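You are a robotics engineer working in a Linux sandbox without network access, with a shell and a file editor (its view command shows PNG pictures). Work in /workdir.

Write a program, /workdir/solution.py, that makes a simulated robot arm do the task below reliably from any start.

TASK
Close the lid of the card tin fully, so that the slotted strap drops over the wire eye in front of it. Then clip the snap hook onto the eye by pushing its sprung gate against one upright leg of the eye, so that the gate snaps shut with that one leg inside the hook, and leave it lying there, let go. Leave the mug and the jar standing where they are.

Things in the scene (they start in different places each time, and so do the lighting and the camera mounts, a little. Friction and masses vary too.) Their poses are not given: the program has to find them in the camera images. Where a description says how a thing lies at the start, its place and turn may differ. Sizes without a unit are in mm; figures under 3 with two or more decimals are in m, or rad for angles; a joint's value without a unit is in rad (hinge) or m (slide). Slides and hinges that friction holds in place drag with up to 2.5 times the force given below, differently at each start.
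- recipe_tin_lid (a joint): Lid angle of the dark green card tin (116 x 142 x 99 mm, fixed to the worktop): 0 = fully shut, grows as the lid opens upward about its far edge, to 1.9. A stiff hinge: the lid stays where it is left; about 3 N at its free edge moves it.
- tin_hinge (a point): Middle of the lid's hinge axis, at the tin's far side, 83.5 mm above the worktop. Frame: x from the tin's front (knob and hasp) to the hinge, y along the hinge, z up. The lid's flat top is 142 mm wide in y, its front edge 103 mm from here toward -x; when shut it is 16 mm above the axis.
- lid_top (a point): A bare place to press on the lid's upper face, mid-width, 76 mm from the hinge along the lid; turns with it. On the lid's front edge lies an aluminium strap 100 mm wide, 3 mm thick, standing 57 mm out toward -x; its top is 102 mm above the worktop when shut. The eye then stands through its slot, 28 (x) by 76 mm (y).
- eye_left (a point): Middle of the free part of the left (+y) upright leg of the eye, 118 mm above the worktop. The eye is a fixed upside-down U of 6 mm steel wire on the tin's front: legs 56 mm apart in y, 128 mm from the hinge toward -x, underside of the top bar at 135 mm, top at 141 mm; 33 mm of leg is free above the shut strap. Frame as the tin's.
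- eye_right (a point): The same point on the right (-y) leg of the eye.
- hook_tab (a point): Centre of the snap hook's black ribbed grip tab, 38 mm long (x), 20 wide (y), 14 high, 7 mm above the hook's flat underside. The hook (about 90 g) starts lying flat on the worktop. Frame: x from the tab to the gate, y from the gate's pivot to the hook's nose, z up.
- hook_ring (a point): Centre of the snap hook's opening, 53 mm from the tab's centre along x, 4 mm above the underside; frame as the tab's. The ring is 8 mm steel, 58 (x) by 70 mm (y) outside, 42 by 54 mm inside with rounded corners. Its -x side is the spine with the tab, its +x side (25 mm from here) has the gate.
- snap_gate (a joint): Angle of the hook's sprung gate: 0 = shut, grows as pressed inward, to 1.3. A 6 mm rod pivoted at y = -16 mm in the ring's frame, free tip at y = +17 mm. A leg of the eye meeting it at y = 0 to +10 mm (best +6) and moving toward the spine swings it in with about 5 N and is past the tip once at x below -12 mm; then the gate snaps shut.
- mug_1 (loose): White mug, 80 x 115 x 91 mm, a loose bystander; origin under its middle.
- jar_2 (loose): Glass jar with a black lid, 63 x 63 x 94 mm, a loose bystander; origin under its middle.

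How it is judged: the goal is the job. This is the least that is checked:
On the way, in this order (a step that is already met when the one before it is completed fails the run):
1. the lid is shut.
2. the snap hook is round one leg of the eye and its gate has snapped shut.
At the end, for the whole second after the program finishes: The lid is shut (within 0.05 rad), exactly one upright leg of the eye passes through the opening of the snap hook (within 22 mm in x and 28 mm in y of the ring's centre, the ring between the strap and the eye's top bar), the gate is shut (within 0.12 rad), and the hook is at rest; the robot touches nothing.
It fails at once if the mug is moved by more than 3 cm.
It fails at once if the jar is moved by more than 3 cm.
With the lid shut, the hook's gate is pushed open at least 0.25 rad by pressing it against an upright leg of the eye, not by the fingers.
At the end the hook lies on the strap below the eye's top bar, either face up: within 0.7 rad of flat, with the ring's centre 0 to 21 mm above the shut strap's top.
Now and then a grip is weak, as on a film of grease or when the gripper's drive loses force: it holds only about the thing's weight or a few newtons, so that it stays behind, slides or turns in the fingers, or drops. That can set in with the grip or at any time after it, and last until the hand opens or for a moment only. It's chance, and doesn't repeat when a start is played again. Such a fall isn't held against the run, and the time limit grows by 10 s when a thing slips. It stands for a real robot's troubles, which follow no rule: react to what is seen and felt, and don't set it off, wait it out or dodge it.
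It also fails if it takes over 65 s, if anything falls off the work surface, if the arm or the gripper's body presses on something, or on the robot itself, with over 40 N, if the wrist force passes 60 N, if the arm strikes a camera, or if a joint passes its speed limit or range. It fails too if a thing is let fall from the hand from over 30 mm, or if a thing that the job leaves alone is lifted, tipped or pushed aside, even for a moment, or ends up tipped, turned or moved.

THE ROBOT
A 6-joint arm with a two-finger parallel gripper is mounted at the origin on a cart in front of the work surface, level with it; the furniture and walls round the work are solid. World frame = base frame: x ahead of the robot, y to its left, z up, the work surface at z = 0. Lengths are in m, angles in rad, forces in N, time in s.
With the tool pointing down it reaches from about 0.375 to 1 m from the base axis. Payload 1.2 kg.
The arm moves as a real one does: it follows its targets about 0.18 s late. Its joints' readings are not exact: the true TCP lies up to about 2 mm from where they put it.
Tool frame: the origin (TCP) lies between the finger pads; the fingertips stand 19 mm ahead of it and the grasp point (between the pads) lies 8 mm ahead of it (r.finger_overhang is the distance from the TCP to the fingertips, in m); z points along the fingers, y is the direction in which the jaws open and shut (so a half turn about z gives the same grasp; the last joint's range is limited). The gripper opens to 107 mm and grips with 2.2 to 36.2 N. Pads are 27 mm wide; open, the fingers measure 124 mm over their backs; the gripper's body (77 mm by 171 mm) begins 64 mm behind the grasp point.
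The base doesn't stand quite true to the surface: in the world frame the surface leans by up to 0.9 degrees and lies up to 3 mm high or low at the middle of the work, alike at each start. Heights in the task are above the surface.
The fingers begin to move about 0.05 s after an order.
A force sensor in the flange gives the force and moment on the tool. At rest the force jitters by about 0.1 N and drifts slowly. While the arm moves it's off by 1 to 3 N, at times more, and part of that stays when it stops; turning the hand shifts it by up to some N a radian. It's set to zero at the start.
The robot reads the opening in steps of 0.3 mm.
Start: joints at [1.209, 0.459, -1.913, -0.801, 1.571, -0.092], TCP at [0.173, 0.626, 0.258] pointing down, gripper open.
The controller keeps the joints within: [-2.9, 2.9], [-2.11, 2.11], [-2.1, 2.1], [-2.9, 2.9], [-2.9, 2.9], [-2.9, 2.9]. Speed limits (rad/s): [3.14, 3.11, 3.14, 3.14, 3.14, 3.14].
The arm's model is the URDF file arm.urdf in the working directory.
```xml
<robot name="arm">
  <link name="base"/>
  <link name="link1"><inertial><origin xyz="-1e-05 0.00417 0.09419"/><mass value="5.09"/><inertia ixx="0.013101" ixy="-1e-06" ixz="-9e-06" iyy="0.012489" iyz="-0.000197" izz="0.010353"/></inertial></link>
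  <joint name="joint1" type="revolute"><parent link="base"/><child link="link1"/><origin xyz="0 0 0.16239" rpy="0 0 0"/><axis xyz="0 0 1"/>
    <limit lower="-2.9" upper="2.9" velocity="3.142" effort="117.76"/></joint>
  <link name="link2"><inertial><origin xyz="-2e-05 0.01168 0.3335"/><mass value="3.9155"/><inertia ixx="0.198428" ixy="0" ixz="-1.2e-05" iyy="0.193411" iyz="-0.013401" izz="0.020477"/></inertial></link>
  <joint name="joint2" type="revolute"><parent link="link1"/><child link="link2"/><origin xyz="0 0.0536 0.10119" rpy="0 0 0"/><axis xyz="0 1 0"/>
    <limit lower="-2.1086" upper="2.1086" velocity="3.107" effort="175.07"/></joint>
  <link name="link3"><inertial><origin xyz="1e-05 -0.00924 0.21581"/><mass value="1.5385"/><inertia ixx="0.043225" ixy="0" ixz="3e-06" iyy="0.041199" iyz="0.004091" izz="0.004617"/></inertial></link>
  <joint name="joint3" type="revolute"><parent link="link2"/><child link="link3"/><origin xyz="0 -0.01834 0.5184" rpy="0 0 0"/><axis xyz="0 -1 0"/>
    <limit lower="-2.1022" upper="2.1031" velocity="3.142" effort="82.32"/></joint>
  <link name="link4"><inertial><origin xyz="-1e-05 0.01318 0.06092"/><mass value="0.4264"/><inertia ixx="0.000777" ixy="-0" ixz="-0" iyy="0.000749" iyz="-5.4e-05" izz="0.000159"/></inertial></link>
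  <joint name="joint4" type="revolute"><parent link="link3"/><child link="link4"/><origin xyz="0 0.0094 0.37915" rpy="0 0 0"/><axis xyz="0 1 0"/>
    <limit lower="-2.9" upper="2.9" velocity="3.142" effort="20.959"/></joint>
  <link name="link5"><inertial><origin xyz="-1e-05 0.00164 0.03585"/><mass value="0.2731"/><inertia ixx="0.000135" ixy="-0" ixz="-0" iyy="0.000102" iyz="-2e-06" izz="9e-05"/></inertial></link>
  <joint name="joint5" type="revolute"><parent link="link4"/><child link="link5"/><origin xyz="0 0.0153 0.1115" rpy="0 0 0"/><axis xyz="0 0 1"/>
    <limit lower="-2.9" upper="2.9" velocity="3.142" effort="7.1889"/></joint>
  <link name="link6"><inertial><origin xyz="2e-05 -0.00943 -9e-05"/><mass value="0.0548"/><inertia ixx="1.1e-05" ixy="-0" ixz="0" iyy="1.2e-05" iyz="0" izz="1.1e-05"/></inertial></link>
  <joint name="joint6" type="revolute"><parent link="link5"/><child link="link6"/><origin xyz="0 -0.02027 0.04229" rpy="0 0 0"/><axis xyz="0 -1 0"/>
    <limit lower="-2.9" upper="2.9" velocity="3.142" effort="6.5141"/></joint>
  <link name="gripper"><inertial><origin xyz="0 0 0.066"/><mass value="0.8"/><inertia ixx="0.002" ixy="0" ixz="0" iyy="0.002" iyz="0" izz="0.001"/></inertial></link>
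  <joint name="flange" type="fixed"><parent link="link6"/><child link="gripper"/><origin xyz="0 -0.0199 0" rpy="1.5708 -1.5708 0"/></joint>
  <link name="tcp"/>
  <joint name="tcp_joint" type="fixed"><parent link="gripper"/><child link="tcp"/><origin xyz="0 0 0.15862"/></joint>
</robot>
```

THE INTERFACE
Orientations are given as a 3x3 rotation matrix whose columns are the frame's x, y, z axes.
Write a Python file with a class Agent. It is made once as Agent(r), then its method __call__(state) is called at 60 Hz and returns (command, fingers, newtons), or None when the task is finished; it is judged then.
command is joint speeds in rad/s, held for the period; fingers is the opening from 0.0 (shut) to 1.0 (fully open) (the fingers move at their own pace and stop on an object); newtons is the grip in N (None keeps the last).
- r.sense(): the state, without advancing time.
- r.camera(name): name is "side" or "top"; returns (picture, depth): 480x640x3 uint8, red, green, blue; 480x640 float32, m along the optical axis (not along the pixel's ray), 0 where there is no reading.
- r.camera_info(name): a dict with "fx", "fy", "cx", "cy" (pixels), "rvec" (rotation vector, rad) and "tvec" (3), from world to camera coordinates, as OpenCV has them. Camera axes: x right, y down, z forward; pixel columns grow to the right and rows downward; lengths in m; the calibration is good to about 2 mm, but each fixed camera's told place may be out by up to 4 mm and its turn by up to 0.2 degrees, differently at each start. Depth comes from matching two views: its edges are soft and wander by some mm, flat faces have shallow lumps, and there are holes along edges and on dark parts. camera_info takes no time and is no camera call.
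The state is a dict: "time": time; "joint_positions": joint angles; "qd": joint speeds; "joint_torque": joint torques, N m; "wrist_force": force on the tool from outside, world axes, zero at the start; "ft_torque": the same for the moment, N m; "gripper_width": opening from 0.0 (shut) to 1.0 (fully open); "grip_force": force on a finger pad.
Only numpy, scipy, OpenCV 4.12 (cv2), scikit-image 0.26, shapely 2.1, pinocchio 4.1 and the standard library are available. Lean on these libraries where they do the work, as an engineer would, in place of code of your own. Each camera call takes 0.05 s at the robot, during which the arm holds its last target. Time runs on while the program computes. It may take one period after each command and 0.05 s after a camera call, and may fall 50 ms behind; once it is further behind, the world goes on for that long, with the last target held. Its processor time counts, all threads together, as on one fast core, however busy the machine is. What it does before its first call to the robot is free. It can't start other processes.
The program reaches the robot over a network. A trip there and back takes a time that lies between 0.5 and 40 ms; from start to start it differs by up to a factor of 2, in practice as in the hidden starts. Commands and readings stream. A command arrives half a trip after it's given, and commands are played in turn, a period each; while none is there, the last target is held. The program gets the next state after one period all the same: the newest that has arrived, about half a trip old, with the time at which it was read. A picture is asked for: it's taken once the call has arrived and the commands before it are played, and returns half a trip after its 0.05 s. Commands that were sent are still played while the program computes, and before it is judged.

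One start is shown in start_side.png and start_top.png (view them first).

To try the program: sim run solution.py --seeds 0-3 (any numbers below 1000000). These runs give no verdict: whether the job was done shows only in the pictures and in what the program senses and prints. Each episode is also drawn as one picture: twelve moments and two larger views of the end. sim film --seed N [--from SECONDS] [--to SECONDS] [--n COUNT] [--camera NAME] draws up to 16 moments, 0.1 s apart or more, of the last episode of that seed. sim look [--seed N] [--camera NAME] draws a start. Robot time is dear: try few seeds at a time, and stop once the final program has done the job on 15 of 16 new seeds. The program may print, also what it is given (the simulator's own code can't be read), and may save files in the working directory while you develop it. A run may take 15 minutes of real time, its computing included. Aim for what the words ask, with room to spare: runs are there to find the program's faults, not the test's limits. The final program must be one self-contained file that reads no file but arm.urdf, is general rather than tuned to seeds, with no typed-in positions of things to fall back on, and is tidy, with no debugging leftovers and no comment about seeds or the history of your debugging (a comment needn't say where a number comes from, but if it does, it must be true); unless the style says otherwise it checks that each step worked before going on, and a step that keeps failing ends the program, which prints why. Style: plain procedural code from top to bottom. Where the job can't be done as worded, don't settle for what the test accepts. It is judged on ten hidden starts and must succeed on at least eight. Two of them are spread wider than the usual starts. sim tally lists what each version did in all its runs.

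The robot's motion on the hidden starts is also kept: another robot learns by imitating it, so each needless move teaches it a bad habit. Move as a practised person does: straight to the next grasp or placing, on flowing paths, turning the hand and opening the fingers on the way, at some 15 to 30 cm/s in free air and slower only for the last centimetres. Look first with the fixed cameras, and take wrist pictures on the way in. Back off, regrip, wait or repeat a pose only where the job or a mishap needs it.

View /workdir/start_side.png

View /workdir/start_top.png

```bash
cd /workdir; ls -la; sim --help; sim run --help; sim look --help; sim film --help; nproc; python3 --version
```

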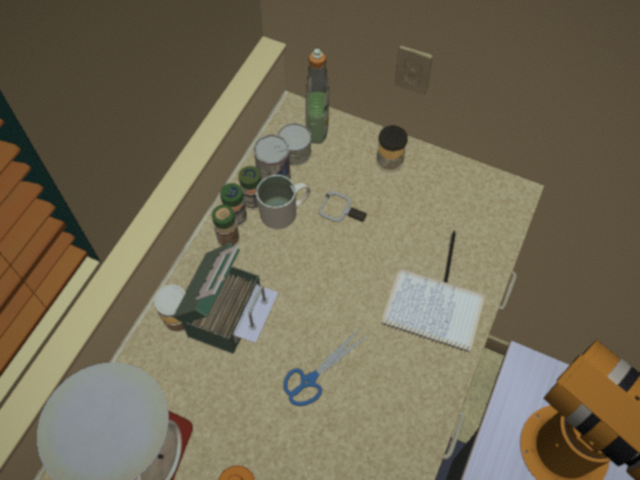

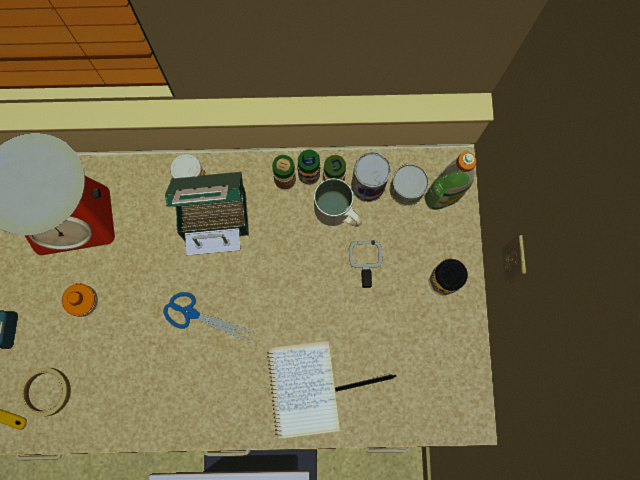

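```text
total 892
drwxr-xr-x  3 agent agent   4096 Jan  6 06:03 .
drwxr-xr-x 23 root  root    4096 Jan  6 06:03 ..
-rw-r--r--  1 agent agent   3038 Jan  1  1970 arm.urdf
drwxr-xr-x  2 agent agent   4096 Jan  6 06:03 pics
-rw-r--r--  1 agent agent 420381 Jan  1  1970 start_side.png
-rw-r--r--  1 agent agent 473557 Jan  1  1970 start_top.png
usage: sim [-h] {run,look,film,tally} ...

positional arguments:
  {run,look,film,tally}

options:
  -h, --help            show this help message and exit
usage: sim run [-h] [--seeds SEEDS] [--film] program

positional arguments:
  program

options:
  -h, --help     show this help message and exit
  --seeds SEEDS
  --film
usage: sim look [-h] [--seed SEED] [--camera CAMERA]

options:
  -h, --help       show this help message and exit
  --seed SEED
  --camera CAMERA
usage: sim film [-h] [--seed SEED] [--from START] [--to STOP] [--n N]
                [--camera CAMERA]

options:
  -h, --help       show this help message and exit
  --seed SEED
  --from START
  --to STOP
  --n N
  --camera CAMERA
4
Python 3.13.15
```

```bash
cd /workdir; mkdir -p data; cat > cap.py <<'E'
import numpy as np, pickle, time, os
class Agent:
    def __init__(s,r):
        s.r=r
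    def __call__(s,st):
        r=s.r
        d={'state':st}
        for n in ('top','side'):
            d[n]=[r.camera(n) for i in range(3)]; d[n+'_info']=r.camera_info(n)
        k=len(os.listdir('data'))
        pickle.dump(d,open('data/c%02d_%d.pkl'%(k,os.getpid()),'wb'))
        print(k,st,d['top_info'],d['side_info'],r.finger_overhang,[a for a in dir(r) if a[0]!='_'])
        return None
E
sim run cap.py --seeds 0-1; ls data pics; sim tally
```

```text
seed 0: ran (1.63 s)
  peaks (forces smoothed over 0.04 s; joint_speed as a share of its limit): {'wrist_N': 0.02, 'joint_speed': 0.0}
  printed:
    1 {'time': 0.0, 'joint_positions': array([ 1.20858876,  0.45851263, -1.91326273, -0.80003598,  1.57080377,
           -0.09243154]), 'qd': array([ 0.00144658, -0.0010369 , -0.00288333, -0.00120639, -0.00226536,
           -0.00028163]), 'joint_torque': array([-5.87325651e-02, -2.30196155e+01,  8.27831513e+00, -1.97399718e+00,
           -6.73137234e-03,  7.62942656e-03]), 'wrist_force': array([0., 0., 0.]), 'ft_torque': array([-6.18046953e-05, -8.69611808e-04,  5.26037226e-04]), 'grip_force': 0.0, 'gripper_width': 1.000487073810416} {'fx': 665.948285170999, 'fy': 665.948285170999, 'cx': 307.55950040540154, 'cy': 243.57339966169843, 'rvec': array([ 2.11338736, -2.11773036,  0.22923086]), 'tvec': array([-0.13700157,  0.59423651,  1.30360529])} {'fx': 696.6413021486582, 'fy': 696.6413021486582, 'cx': 320.6838675480397, 'cy': 234.60435678318328, 'rvec': array([ 0.60598717, -2.85947635,  0.79720327]), 'tvec': array([0.44760271, 0.38579816, 1.22373081])} 0.019 ['IKError', 'camera', 'camera_info', 'finger_overhang', 'sense']
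seed 1: ran (1.62 s)
  peaks (forces smoothed over 0.04 s; joint_speed as a share of its limit): {'wrist_N': 0.02, 'joint_speed': 0.0}
  printed:
    0 {'time': 0.0, 'joint_positions': array([ 1.20860334,  0.458526  , -1.91328307, -0.8000505 ,  1.57080789,
           -0.09239297]), 'qd': array([-6.06630022e-04,  4.10469517e-04, -2.44541535e-03, -9.42419039e-05,
            3.44809473e-03,  2.30905010e-03]), 'joint_torque': array([-5.46272421e-02, -2.30444403e+01,  8.28768490e+00, -1.97118573e+00,
            1.41884400e-02,  1.76863451e-02]), 'wrist_force': array([0., 0., 0.]), 'ft_torque': array([0.0100793 , 0.00671914, 0.00379799]), 'grip_force': 0.0, 'gripper_width': 1.000487073810416} {'fx': 665.948285170999, 'fy': 665.948285170999, 'cx': 307.55950040540154, 'cy': 243.57339966169843, 'rvec': array([ 2.11199908, -2.15033578,  0.20966388]), 'tvec': array([-0.14803139,  0.56596925,  1.31360894])} {'fx': 696.6413021486582, 'fy': 696.6413021486582, 'cx': 320.6838675480397, 'cy': 234.60435678318328, 'rvec': array([ 0.57154718, -2.88192388,  0.78861776]), 'tvec': array([0.45323115, 0.37684715, 1.25382866])} 0.019 ['IKError', 'camera', 'camera_info', 'finger_overhang', 'sense']
2 run
data:
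c00_941.pkl
c01_940.pkl

pics:
version 1, cap.py: 2 runs, on seeds 0-1; peak wrist force 0 N, highest fall 0 mm, largest shift of a thing to be left alone 0 mm
The program as it stands hasn't run.
```

```bash
cd /workdir; mv data/c01_940.pkl data/s0.pkl; mv data/c00_941.pkl data/s1.pkl; cat > cap.py <<'E'
import numpy as np, pickle, time, os
class Agent:
    def __init__(s,r):
        s.r=r
    def __call__(s,st):
        r=s.r
        d={'state':st}
        for n in ('top','side'):
            d[n]=[r.camera(n) for i in range(3)]; d[n+'_info']=r.camera_info(n)
        k='t%d'%(abs(d['top_info']['tvec'][0])*1e7)
        pickle.dump(d,open('data/%s.pkl'%k,'wb'))
        print(k)
        return None
E
sim run cap.py --seeds 2-11 > log.txt; awk '/^seed/{s=$2; sub(":","",s)} /^ +t[0-9]+/{print "mv data/"$1".pkl data/s"s".pkl"}' log.txt | sh; ls data pics; sim look --seed 20
cat > v.py <<'E'
import pickle,cv2,numpy as np
for c in ('top','side'):
    ims=[pickle.load(open(f'data/s{i}.pkl','rb'))[c][0][0] for i in range(12)]
    cv2.imwrite(f'all_{c}.png',np.vstack([np.hstack(ims[i*3:i*3+3]) for i in range(4)])[...,::-1])
E
python3 v.py
```

View /workdir/all_top.png

View /workdir/all_side.png

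```text
data:
s0.pkl
s1.pkl
s10.pkl
s11.pkl
s2.pkl
s3.pkl
s4.pkl
s5.pkl
s6.pkl
s7.pkl
s8.pkl
s9.pkl

pics:
picture: /workdir/pics/look_1.png
```

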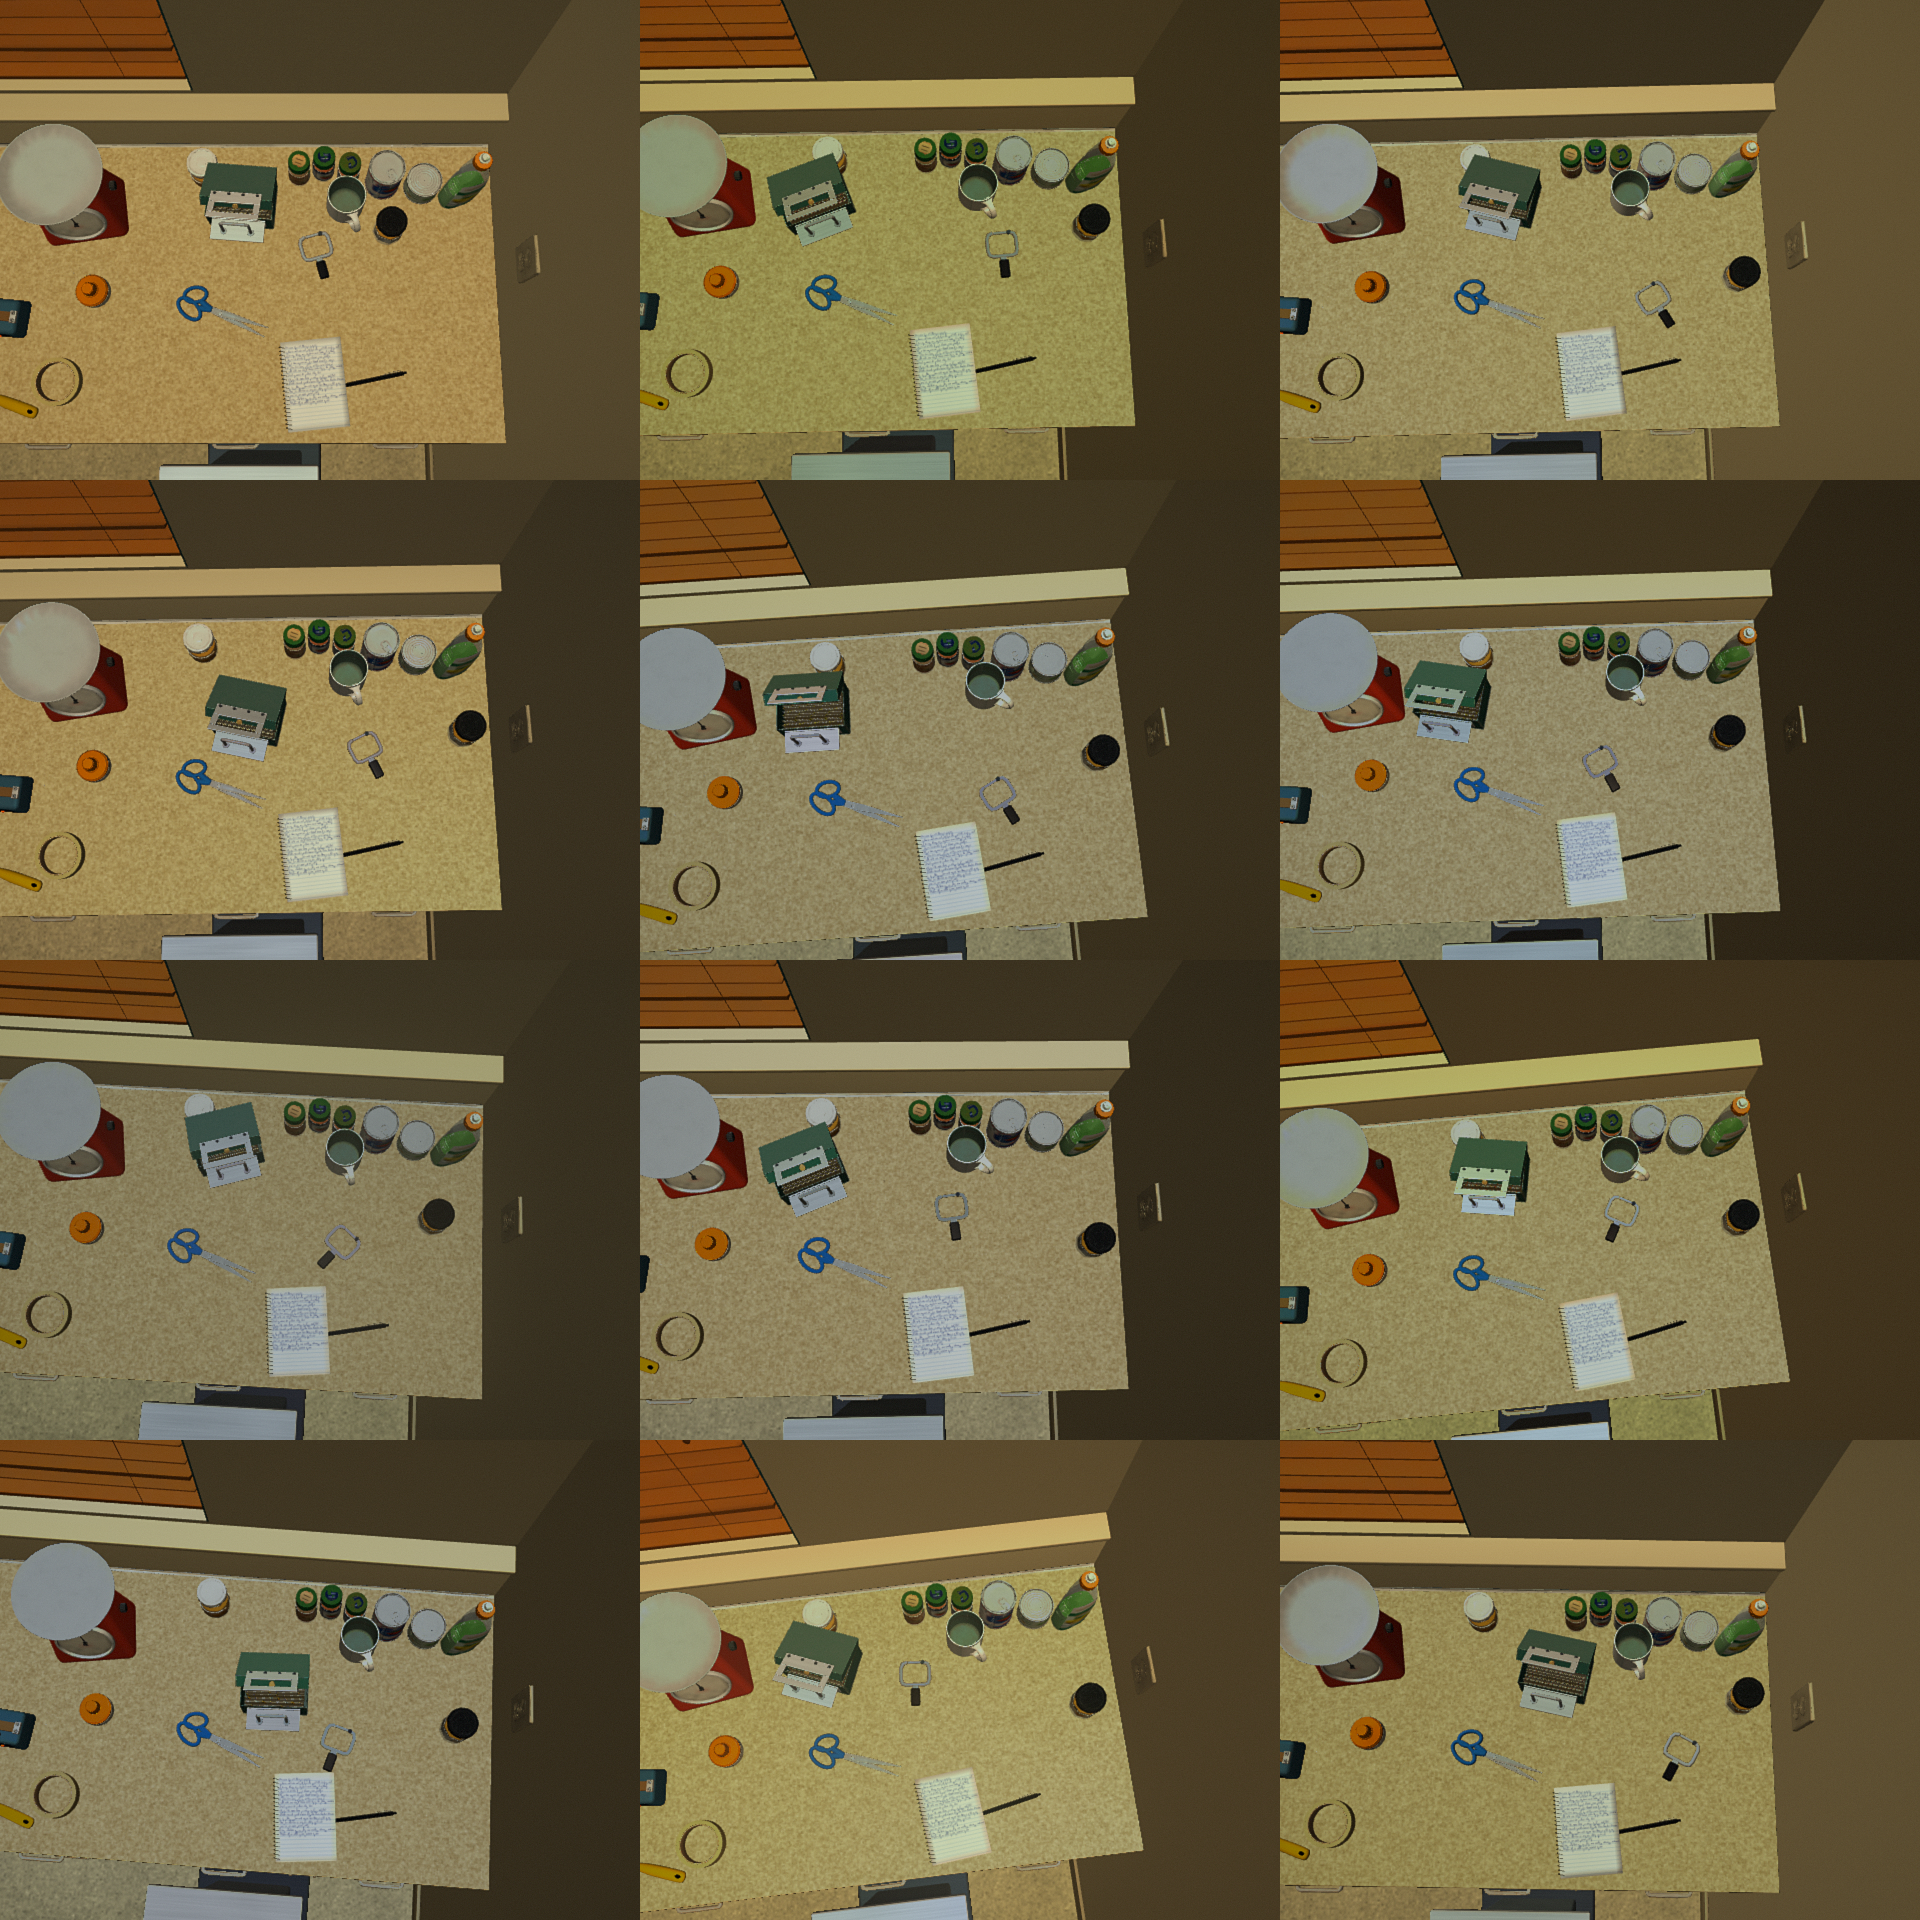

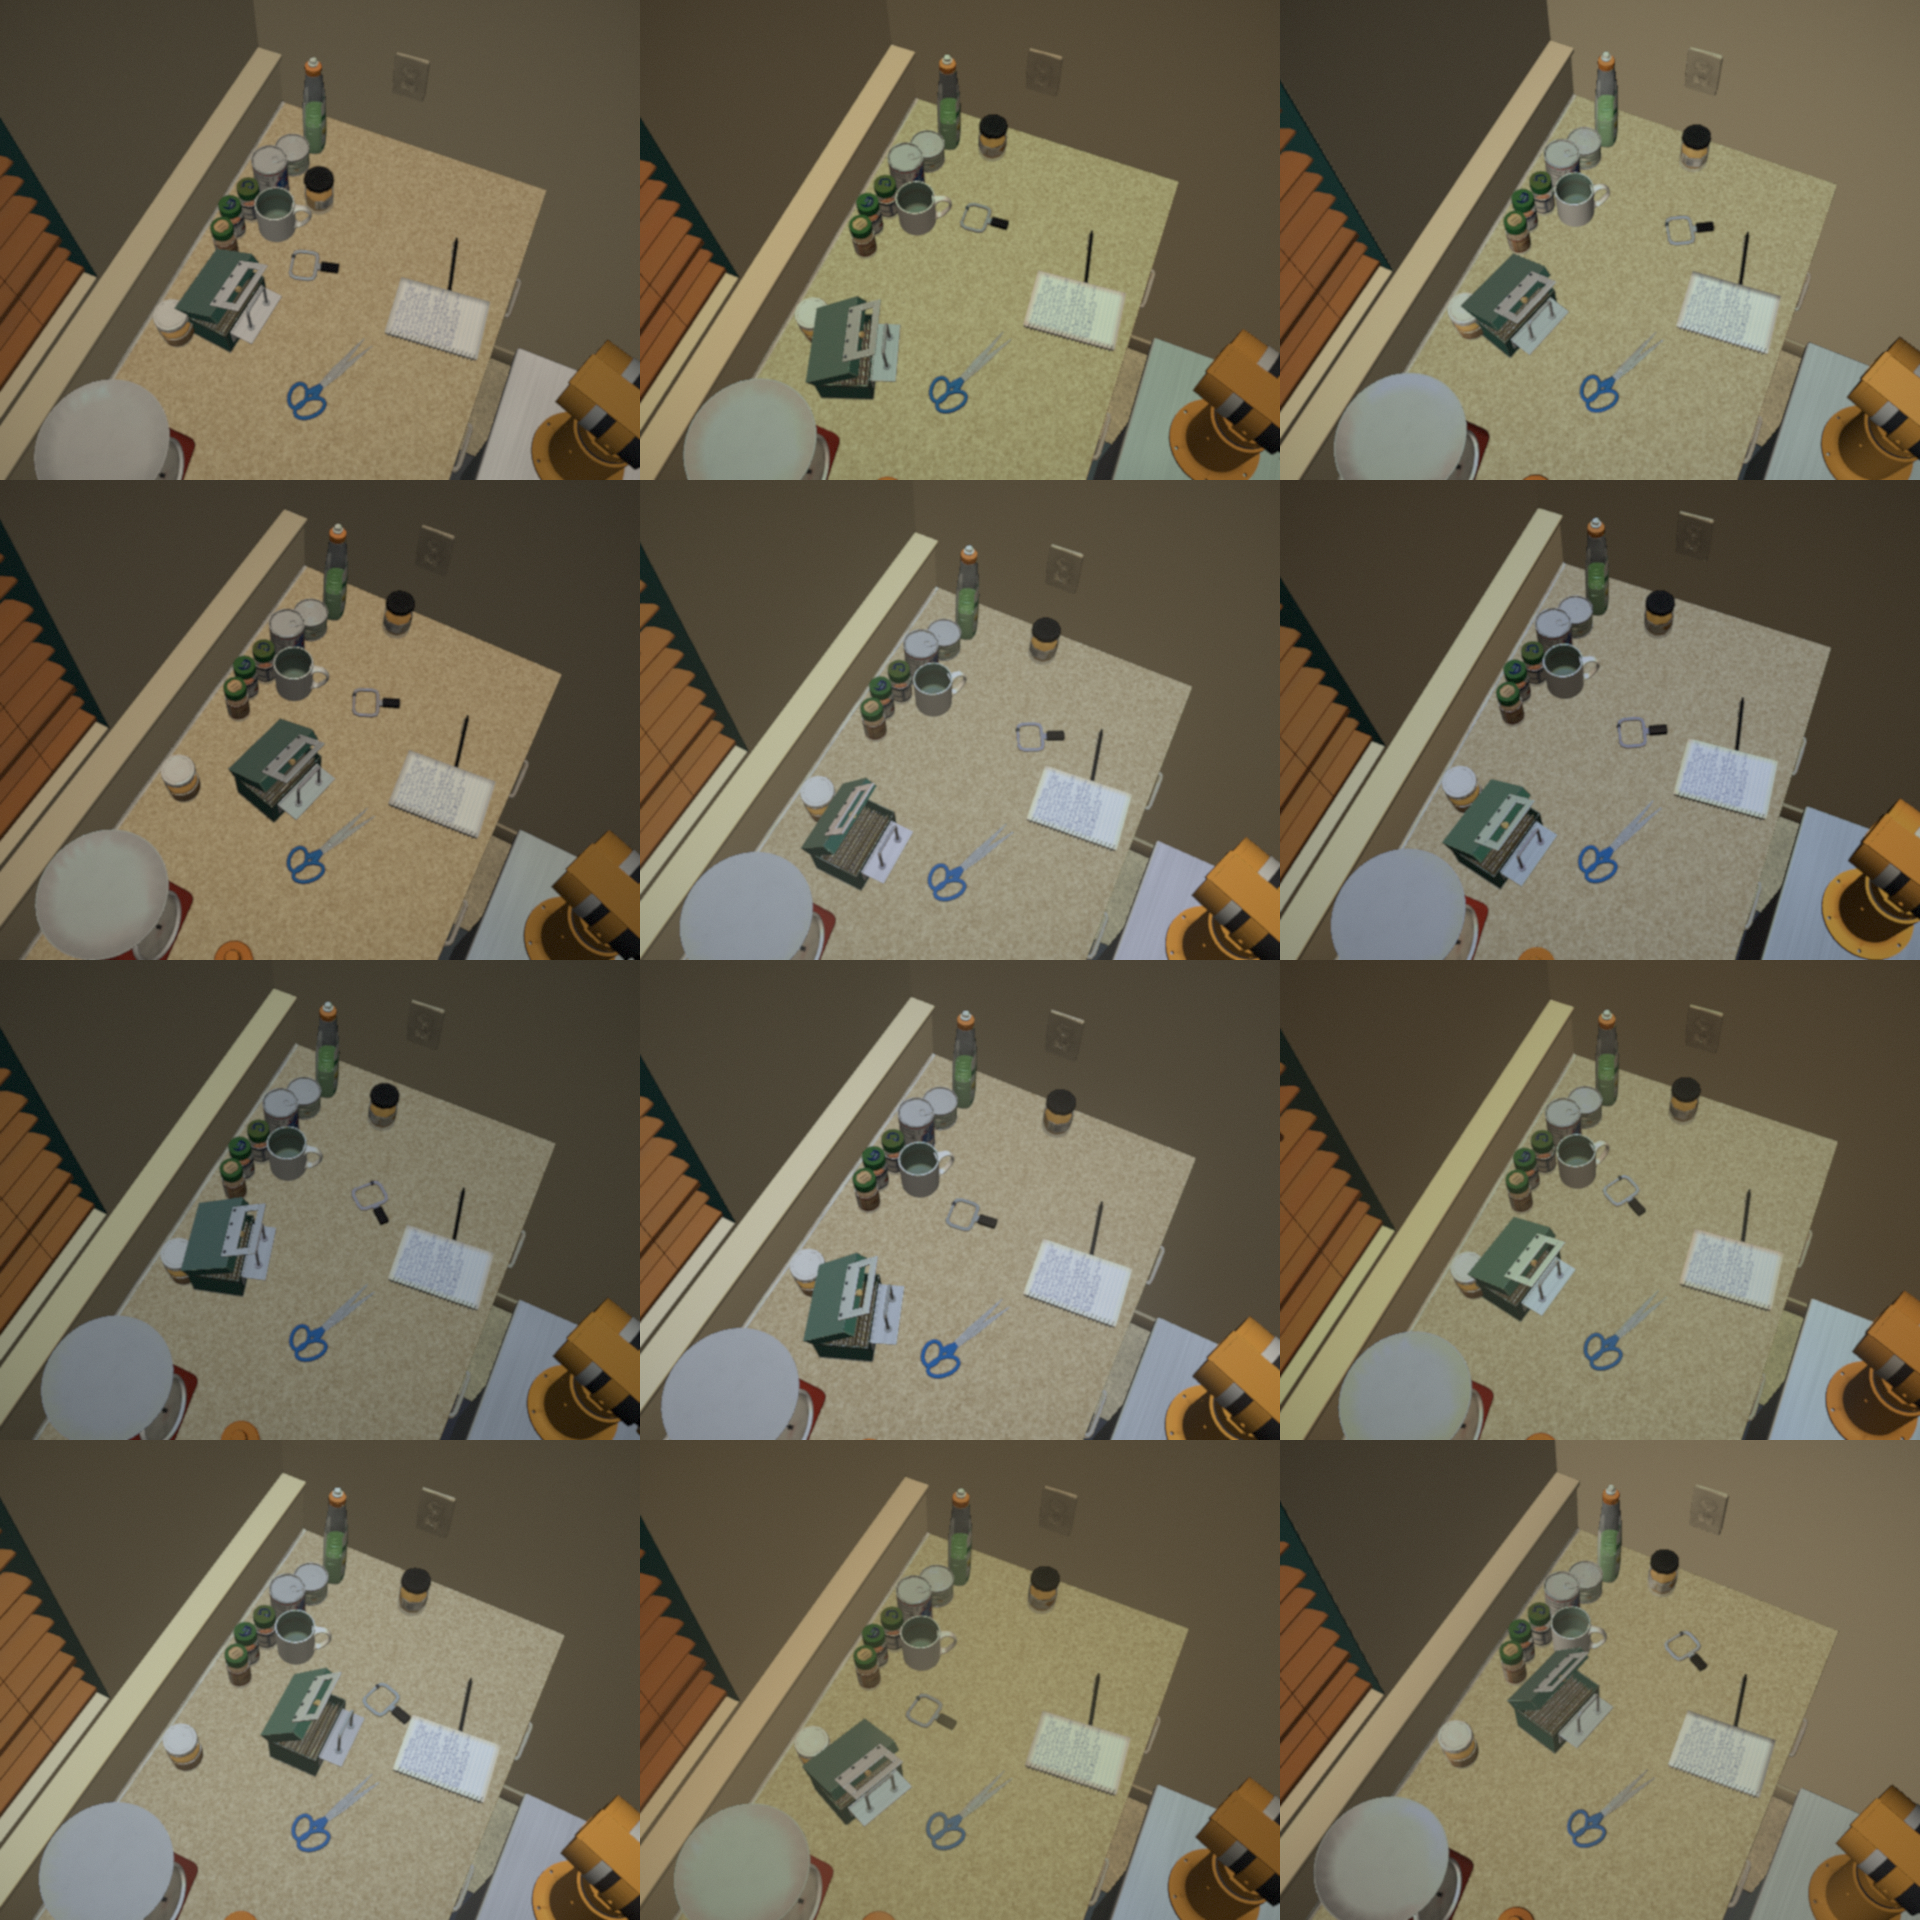

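```bash
cd /workdir; cat > u.py <<'E'
import pickle,cv2,numpy as np
def load(i): return pickle.load(open(f'data/s{i}.pkl','rb'))
def cloud(depth,I):
    R=cv2.Rodrigues(np.array(I['rvec']))[0];t=np.array(I['tvec'])
    v,u=np.mgrid[:480,:640]
    P=np.stack([(u-I['cx'])/I['fx']*depth,(v-I['cy'])/I['fy']*depth,depth],-1)
    return (P-t)@R
E
cat > v.py <<'E'
from u import *
rows=[]
for i,c,(x,y),(hx,hy) in [(0,'top',(240,200),(318,252)),(4,'top',(170,230),(360,318)),(0,'side',(230,300),(312,266)),(4,'side',(215,350),(398,256))]:
    d=load(i); im,dep=d[c][0]; P=cloud(dep,d[c+'_info'])
    I=d[c+'_info'];R=cv2.Rodrigues(np.array(I['rvec']))[0];print(-R.T@I['tvec'])
    z=P[...,2]
    row=[]
    for (x,y,h,zm) in ((x,y,60,.25),(hx,hy,35,.02)):
        zc=cv2.applyColorMap(np.clip((z+.008)/zm*255,0,255).astype(np.uint8),cv2.COLORMAP_TURBO); zc[dep==0]=0
        for a in (im[...,::-1],zc): row.append(cv2.resize(a[y-h:y+h,x-h:x+h],(480,480),interpolation=cv2.INTER_CUBIC if a is not zc else 0))
    rows.append(np.hstack(row))
    print(np.nanmedian(abs(d[c][0][1]-d[c][1][1])), abs(d[c][0][0].astype(int)-d[c][1][0]).mean())
cv2.imwrite('z.png',np.vstack(rows))
E
python3 v.py
```

View /workdir/z.png

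View /workdir/pics/look_1.png

```text
[ 0.31220828 -0.12682942  1.39918315]
0.003525257 1.6401106770833334
[ 0.31590596 -0.1388233   1.39375033]
0.0034451485 1.6833875868055554
[0.28566247 0.45841505 1.24697959]
0.0033743382 1.4067068142361112
[0.29336216 0.46574507 1.2709223 ]
0.0034245253 1.3622450086805555
```

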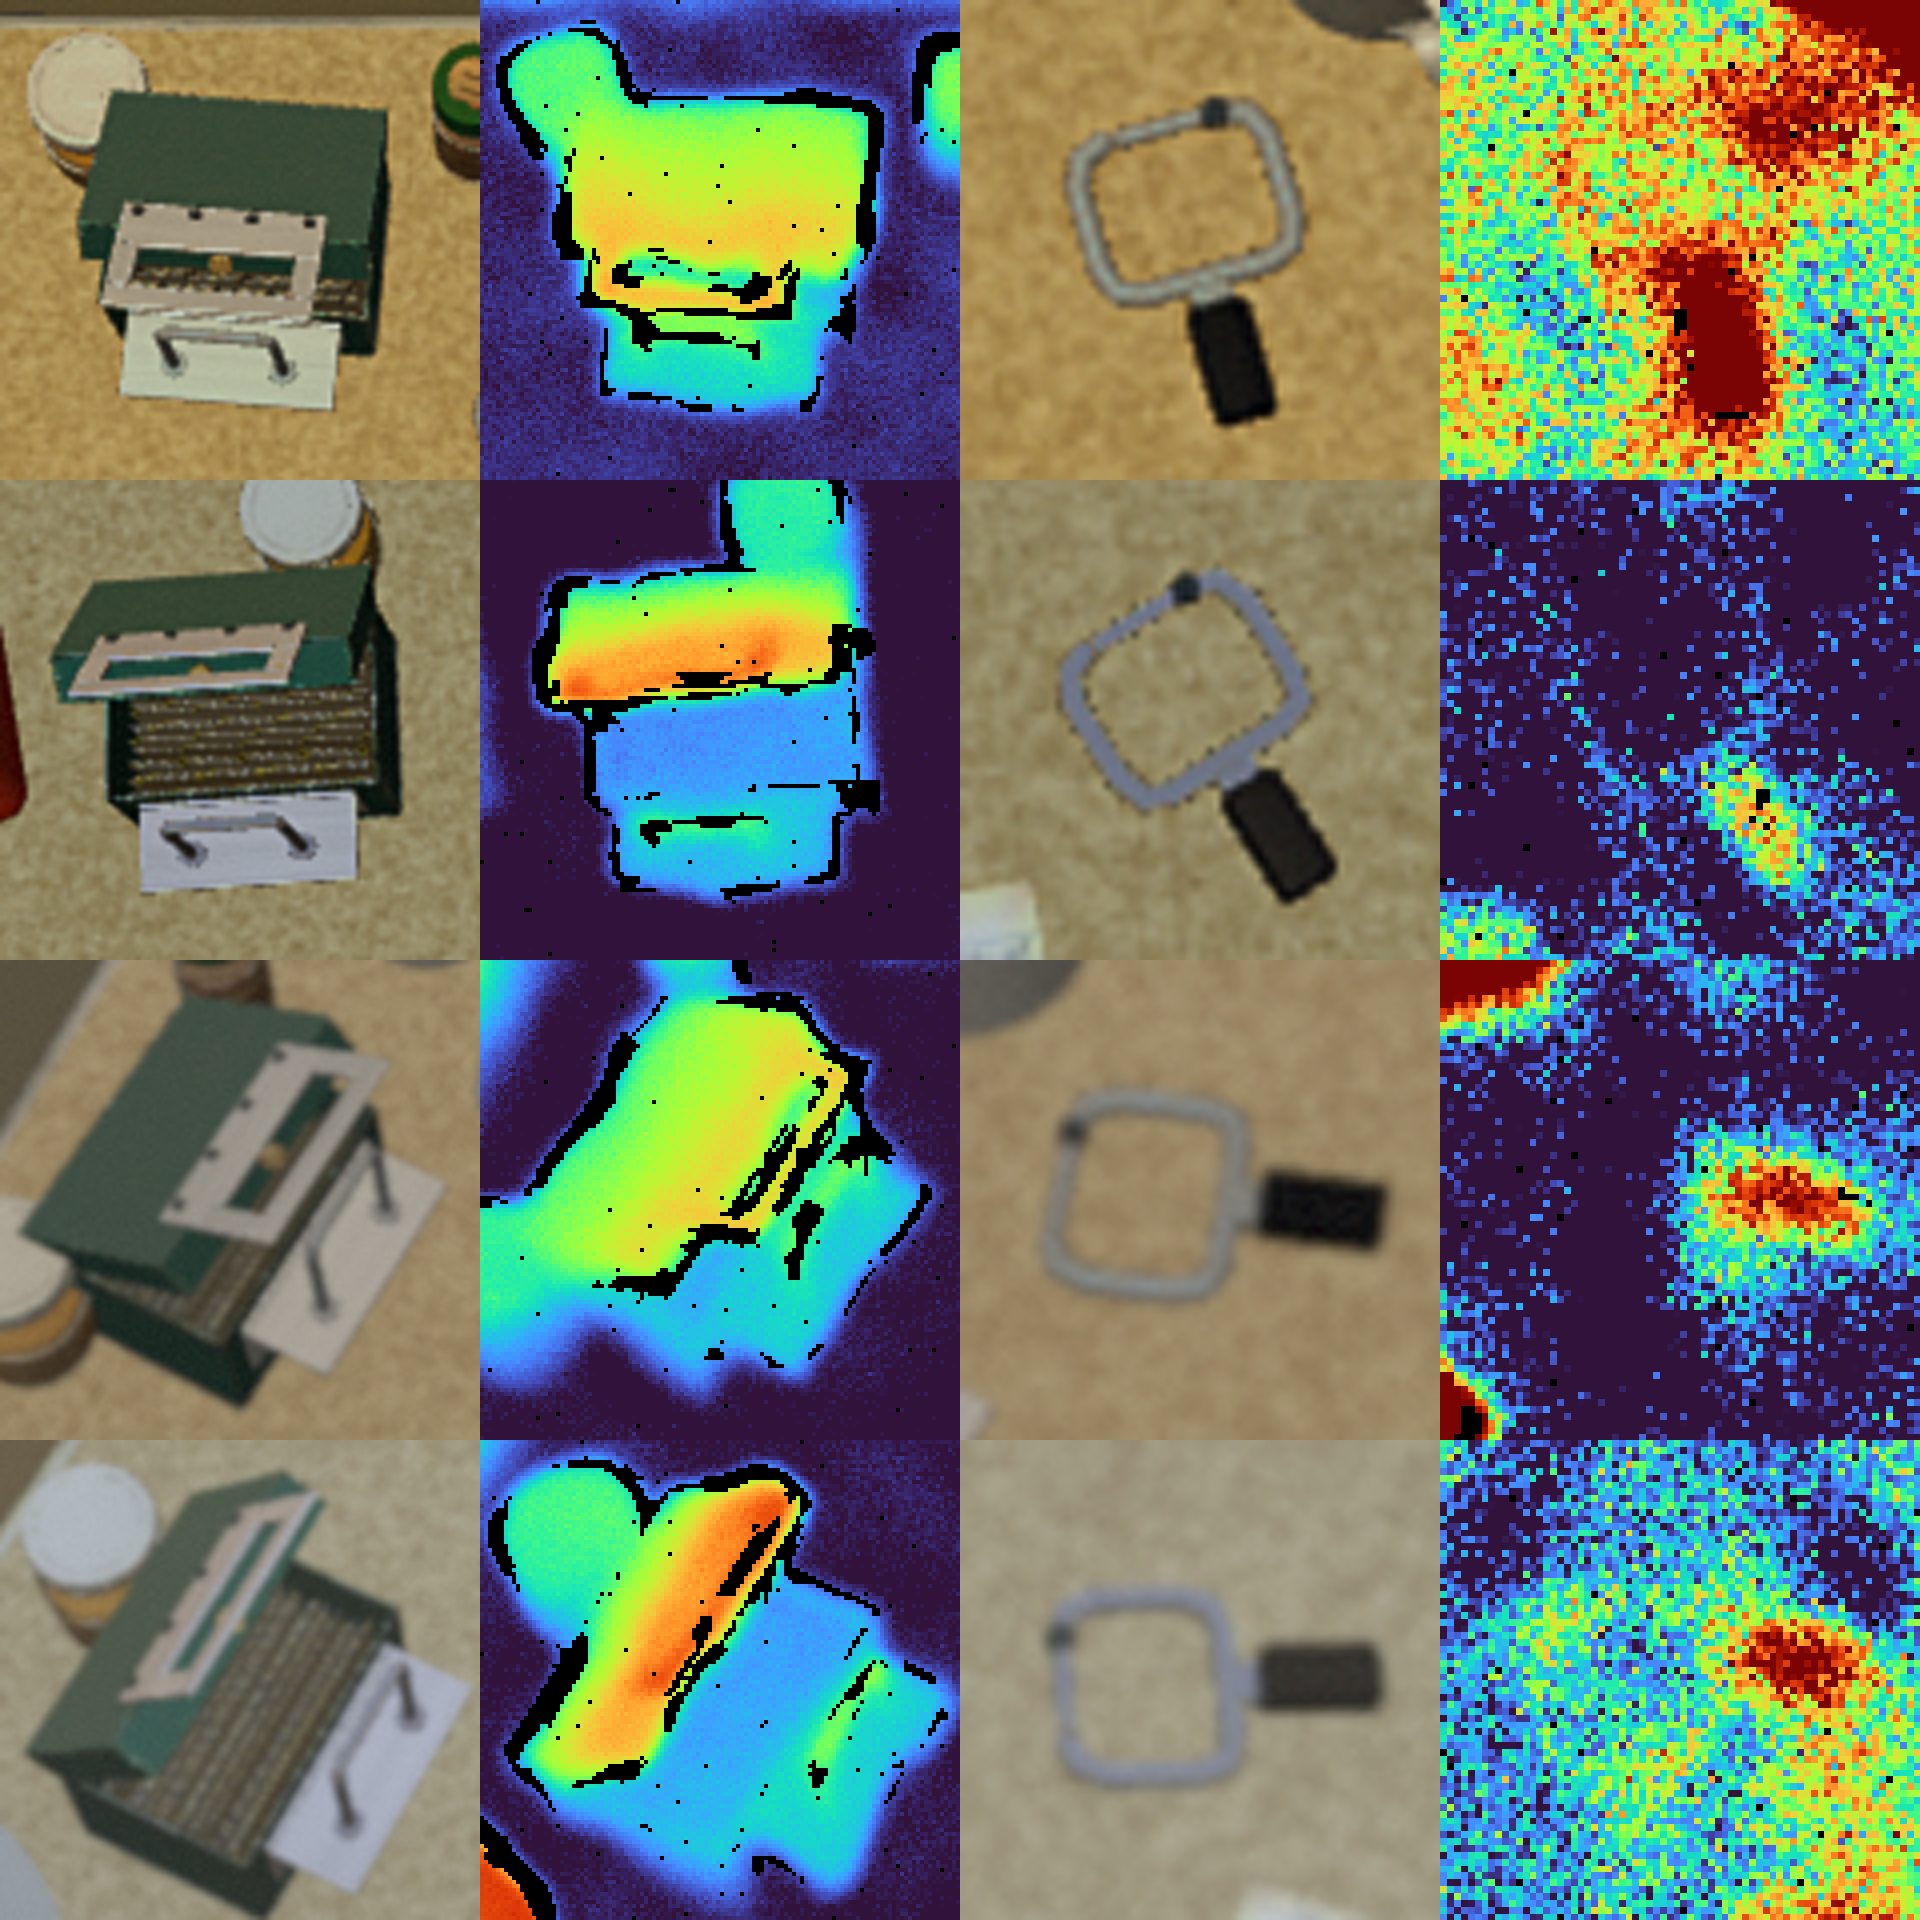

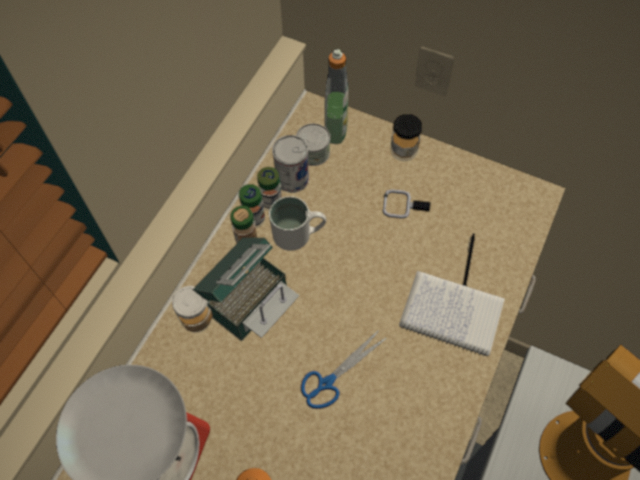

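```bash
cd /workdir; cat > v.py <<'E'
from u import *
for c in ('top','side'):
  for i in range(12):
    d=load(i); im,dep=d[c][0]; P=cloud(dep,d[c+'_info'])
    m=(dep>0)&(P[...,0]>.35)&(P[...,0]<.85)&(abs(P[...,1]+.05)<.4)&(abs(P[...,2])<.025)
    p=P[m]
    for k in range(5):
        A=np.c_[p[:,0]-.65,p[:,1],np.ones(len(p))];w=np.linalg.lstsq(A,p[:,2],rcond=None)[0];r=p[:,2]-A@w;p=p[abs(r)<2.5*r.std()]
    print(c,i,np.round(w*1000,1),round(r.std()*1e3,1))
d=load(0)
def bp(d,c,u,v,z):
    I=d[c+'_info'];R=cv2.Rodrigues(np.array(I['rvec']))[0];C=-R.T@I['tvec'];r=R.T@[(u-I['cx'])/I['fx'],(v-I['cy'])/I['fy'],1];return C+r*(z-C[2])/r[2]
for i,(u,v),(a,b) in [(0,(322,269),(238,226)),(2,(387,318),(212,222)),(3,(376,288),(240,266)),(4,(372,335),(171,260)),(9,(329,321),(274,279)),(10,(275,256),(169,250)),(11,(391,330),(268,262))]:
    d=load(i);print(i,bp(d,'top',u,v,.01).round(3),bp(d,'top',a,b,.095).round(3))
d=load(0);P=cloud(d['top'][0][1],d['top_info'])
print(P[0:160:6,400].round(3)); print(P[170,50],P[290,92],P[160,483],P[240,600])
E
python3 v.py
```

```text
top 0 [-1.7 -9.1  1.1] 4.1
top 1 [-3.8 -3.7 -4.8] 4.2
top 2 [ 1.7 -5.4  4. ] 4.3
top 3 [-1.8 -9.4 -3.4] 4.2
top 4 [ -5.6  -5.7 -12.2] 4.1
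top 5 [-1.9 -7.1  4.5] 4.2
top 6 [ 3.3 -8.   4.8] 4.1
top 7 [-1.1 -7.9  4.6] 4.1
top 8 [-2.4 -7.5  4.2] 4.1
top 9 [-1.3 -9.2  7.2] 4.3
top 10 [-2.1 -2.8  6.5] 4.2
top 11 [-2.4 -6.9 -1.5] 3.9
side 0 [-7.3 -6.2 -9.4] 3.9
side 1 [-4.1 -9.6 -1.6] 3.9
side 2 [ 0.9 -2.3 -1.2] 3.8
side 3 [ -0.1 -11.9   0.6] 3.8
side 4 [-1.4 -5.3 -4.6] 3.8
side 5 [-4.9 -4.6 -3.4] 3.7
side 6 [ 3.5 -8.5  1.7] 4.0
side 7 [-0.1 -6.4  1.4] 3.7
side 8 [ 1.2 -7.1 -0.2] 4.0
side 9 [-6.6 -6.9 -3.2] 4.0
side 10 [-5.7 -5.2 -6.9] 3.9
side 11 [-1.9 -8.6  0.7] 3.8
0 [ 0.55  -0.169  0.01 ] [0.623 0.002 0.095]
2 [ 0.423 -0.315  0.01 ] [0.62  0.044 0.095]
3 [ 0.488 -0.293  0.01 ] [ 0.525 -0.013  0.095]
4 [ 0.41  -0.279  0.01 ] [0.579 0.114 0.095]
9 [ 0.433 -0.193  0.01 ] [ 0.5   -0.074  0.095]
10 [ 0.572 -0.1    0.01 ] [0.594 0.11  0.095]
11 [ 0.428 -0.324  0.01 ] [ 0.55  -0.07   0.095]
[[ 0.889 -0.278  0.477]
 [ 0.884 -0.279  0.468]
 [ 0.882 -0.281  0.454]
 [ 0.883 -0.284  0.435]
 [ 0.884 -0.286  0.416]
 [ 0.887 -0.29   0.391]
 [ 0.886 -0.292  0.374]
 [ 0.885 -0.295  0.356]
 [ 0.883 -0.298  0.337]
 [ 0.879 -0.299  0.325]
 [ 0.876 -0.302  0.309]
 [ 0.878 -0.305  0.282]
 [ 0.877 -0.309  0.259]
 [ 0.88  -0.313  0.228]
 [ 0.884 -0.318  0.194]
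 [ 0.881 -0.321  0.172]
 [ 0.878 -0.324  0.152]
 [ 0.867 -0.324  0.149]
 [ 0.85  -0.323  0.157]
 [ 0.838 -0.322  0.156]
 [ 0.824 -0.321  0.159]
 [ 0.829 -0.328  0.116]
 [ 0.833 -0.334  0.072]
 [ 0.835 -0.34   0.032]
 [ 0.832 -0.344  0.003]
 [ 0.312 -0.127  1.399]
 [ 0.769 -0.328  0.102]]
[0.70575704 0.345085   0.20310608] [0.50085935 0.30139482 0.04778755] [ 0.70780722 -0.45451504  0.25376956] [ 0.50287308 -0.53265509  0.51592301]
```

```bash
cd /workdir; cat > per.py <<'E'
import cv2, numpy as np
from scipy import ndimage
from scipy.spatial.transform import Rotation
from u import load
def rz(a): return Rotation.from_euler('z',a).as_matrix()
def ry(a): return Rotation.from_euler('y',a).as_matrix()
def mkview(d,c,k=0):
    I=d[c+'_info'];R=cv2.Rodrigues(np.array(I['rvec']))[0];t=np.array(I['tvec'])
    K=np.array([[I['fx'],0,I['cx']],[0,I['fy'],I['cy']],[0,0,1]])
    return dict(rgb=d[c][k][0],depth=d[c][k][1],K=K,R=R,t=t,C=-R.T@t)
def project(v,p):
    q=(p@v['R'].T+v['t'])@v['K'].T
    return q[...,:2]/q[...,2:]
E
cat > v.py <<'E'
from per import *
from u import cloud
rows=[]
for i in range(12):
  d=load(i);row=[]
  for c in ('top','side'):
    v=mkview(d,c);P=cloud(v['depth'],d[c+'_info'])
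    hsv=cv2.cvtColor(cv2.GaussianBlur(v['rgb'],(3,3),0),cv2.COLOR_RGB2HSV)
    f=cv2.GaussianBlur(v['rgb'],(3,3),0).astype(float)
    tab=np.median(f[(abs(P[...,2])<.015)&(v['depth']>0)],0)
    g=np.log((f+2)/tab)
    gr=g[...,1]-g[...,0]
    m=(gr>.15)&(g[...,2]-g[...,0]>.15)&(P[...,2]>.095)&(P[...,2]<.26)&(v['depth']>0)
    m=cv2.morphologyEx(m.astype(np.uint8),cv2.MORPH_OPEN,np.ones((3,3)))
    o=v['rgb'].copy();o[m>0]=(255,0,255)
    row.append(o[100:330,0:520] if c=='top' else o[170:400,30:400])
  rows.append(np.hstack(row))
cv2.imwrite('z.png',np.hstack([np.vstack(rows[:6]),np.vstack(rows[6:])])[...,::-1])
E
python3 v.py
```

View /workdir/z.png

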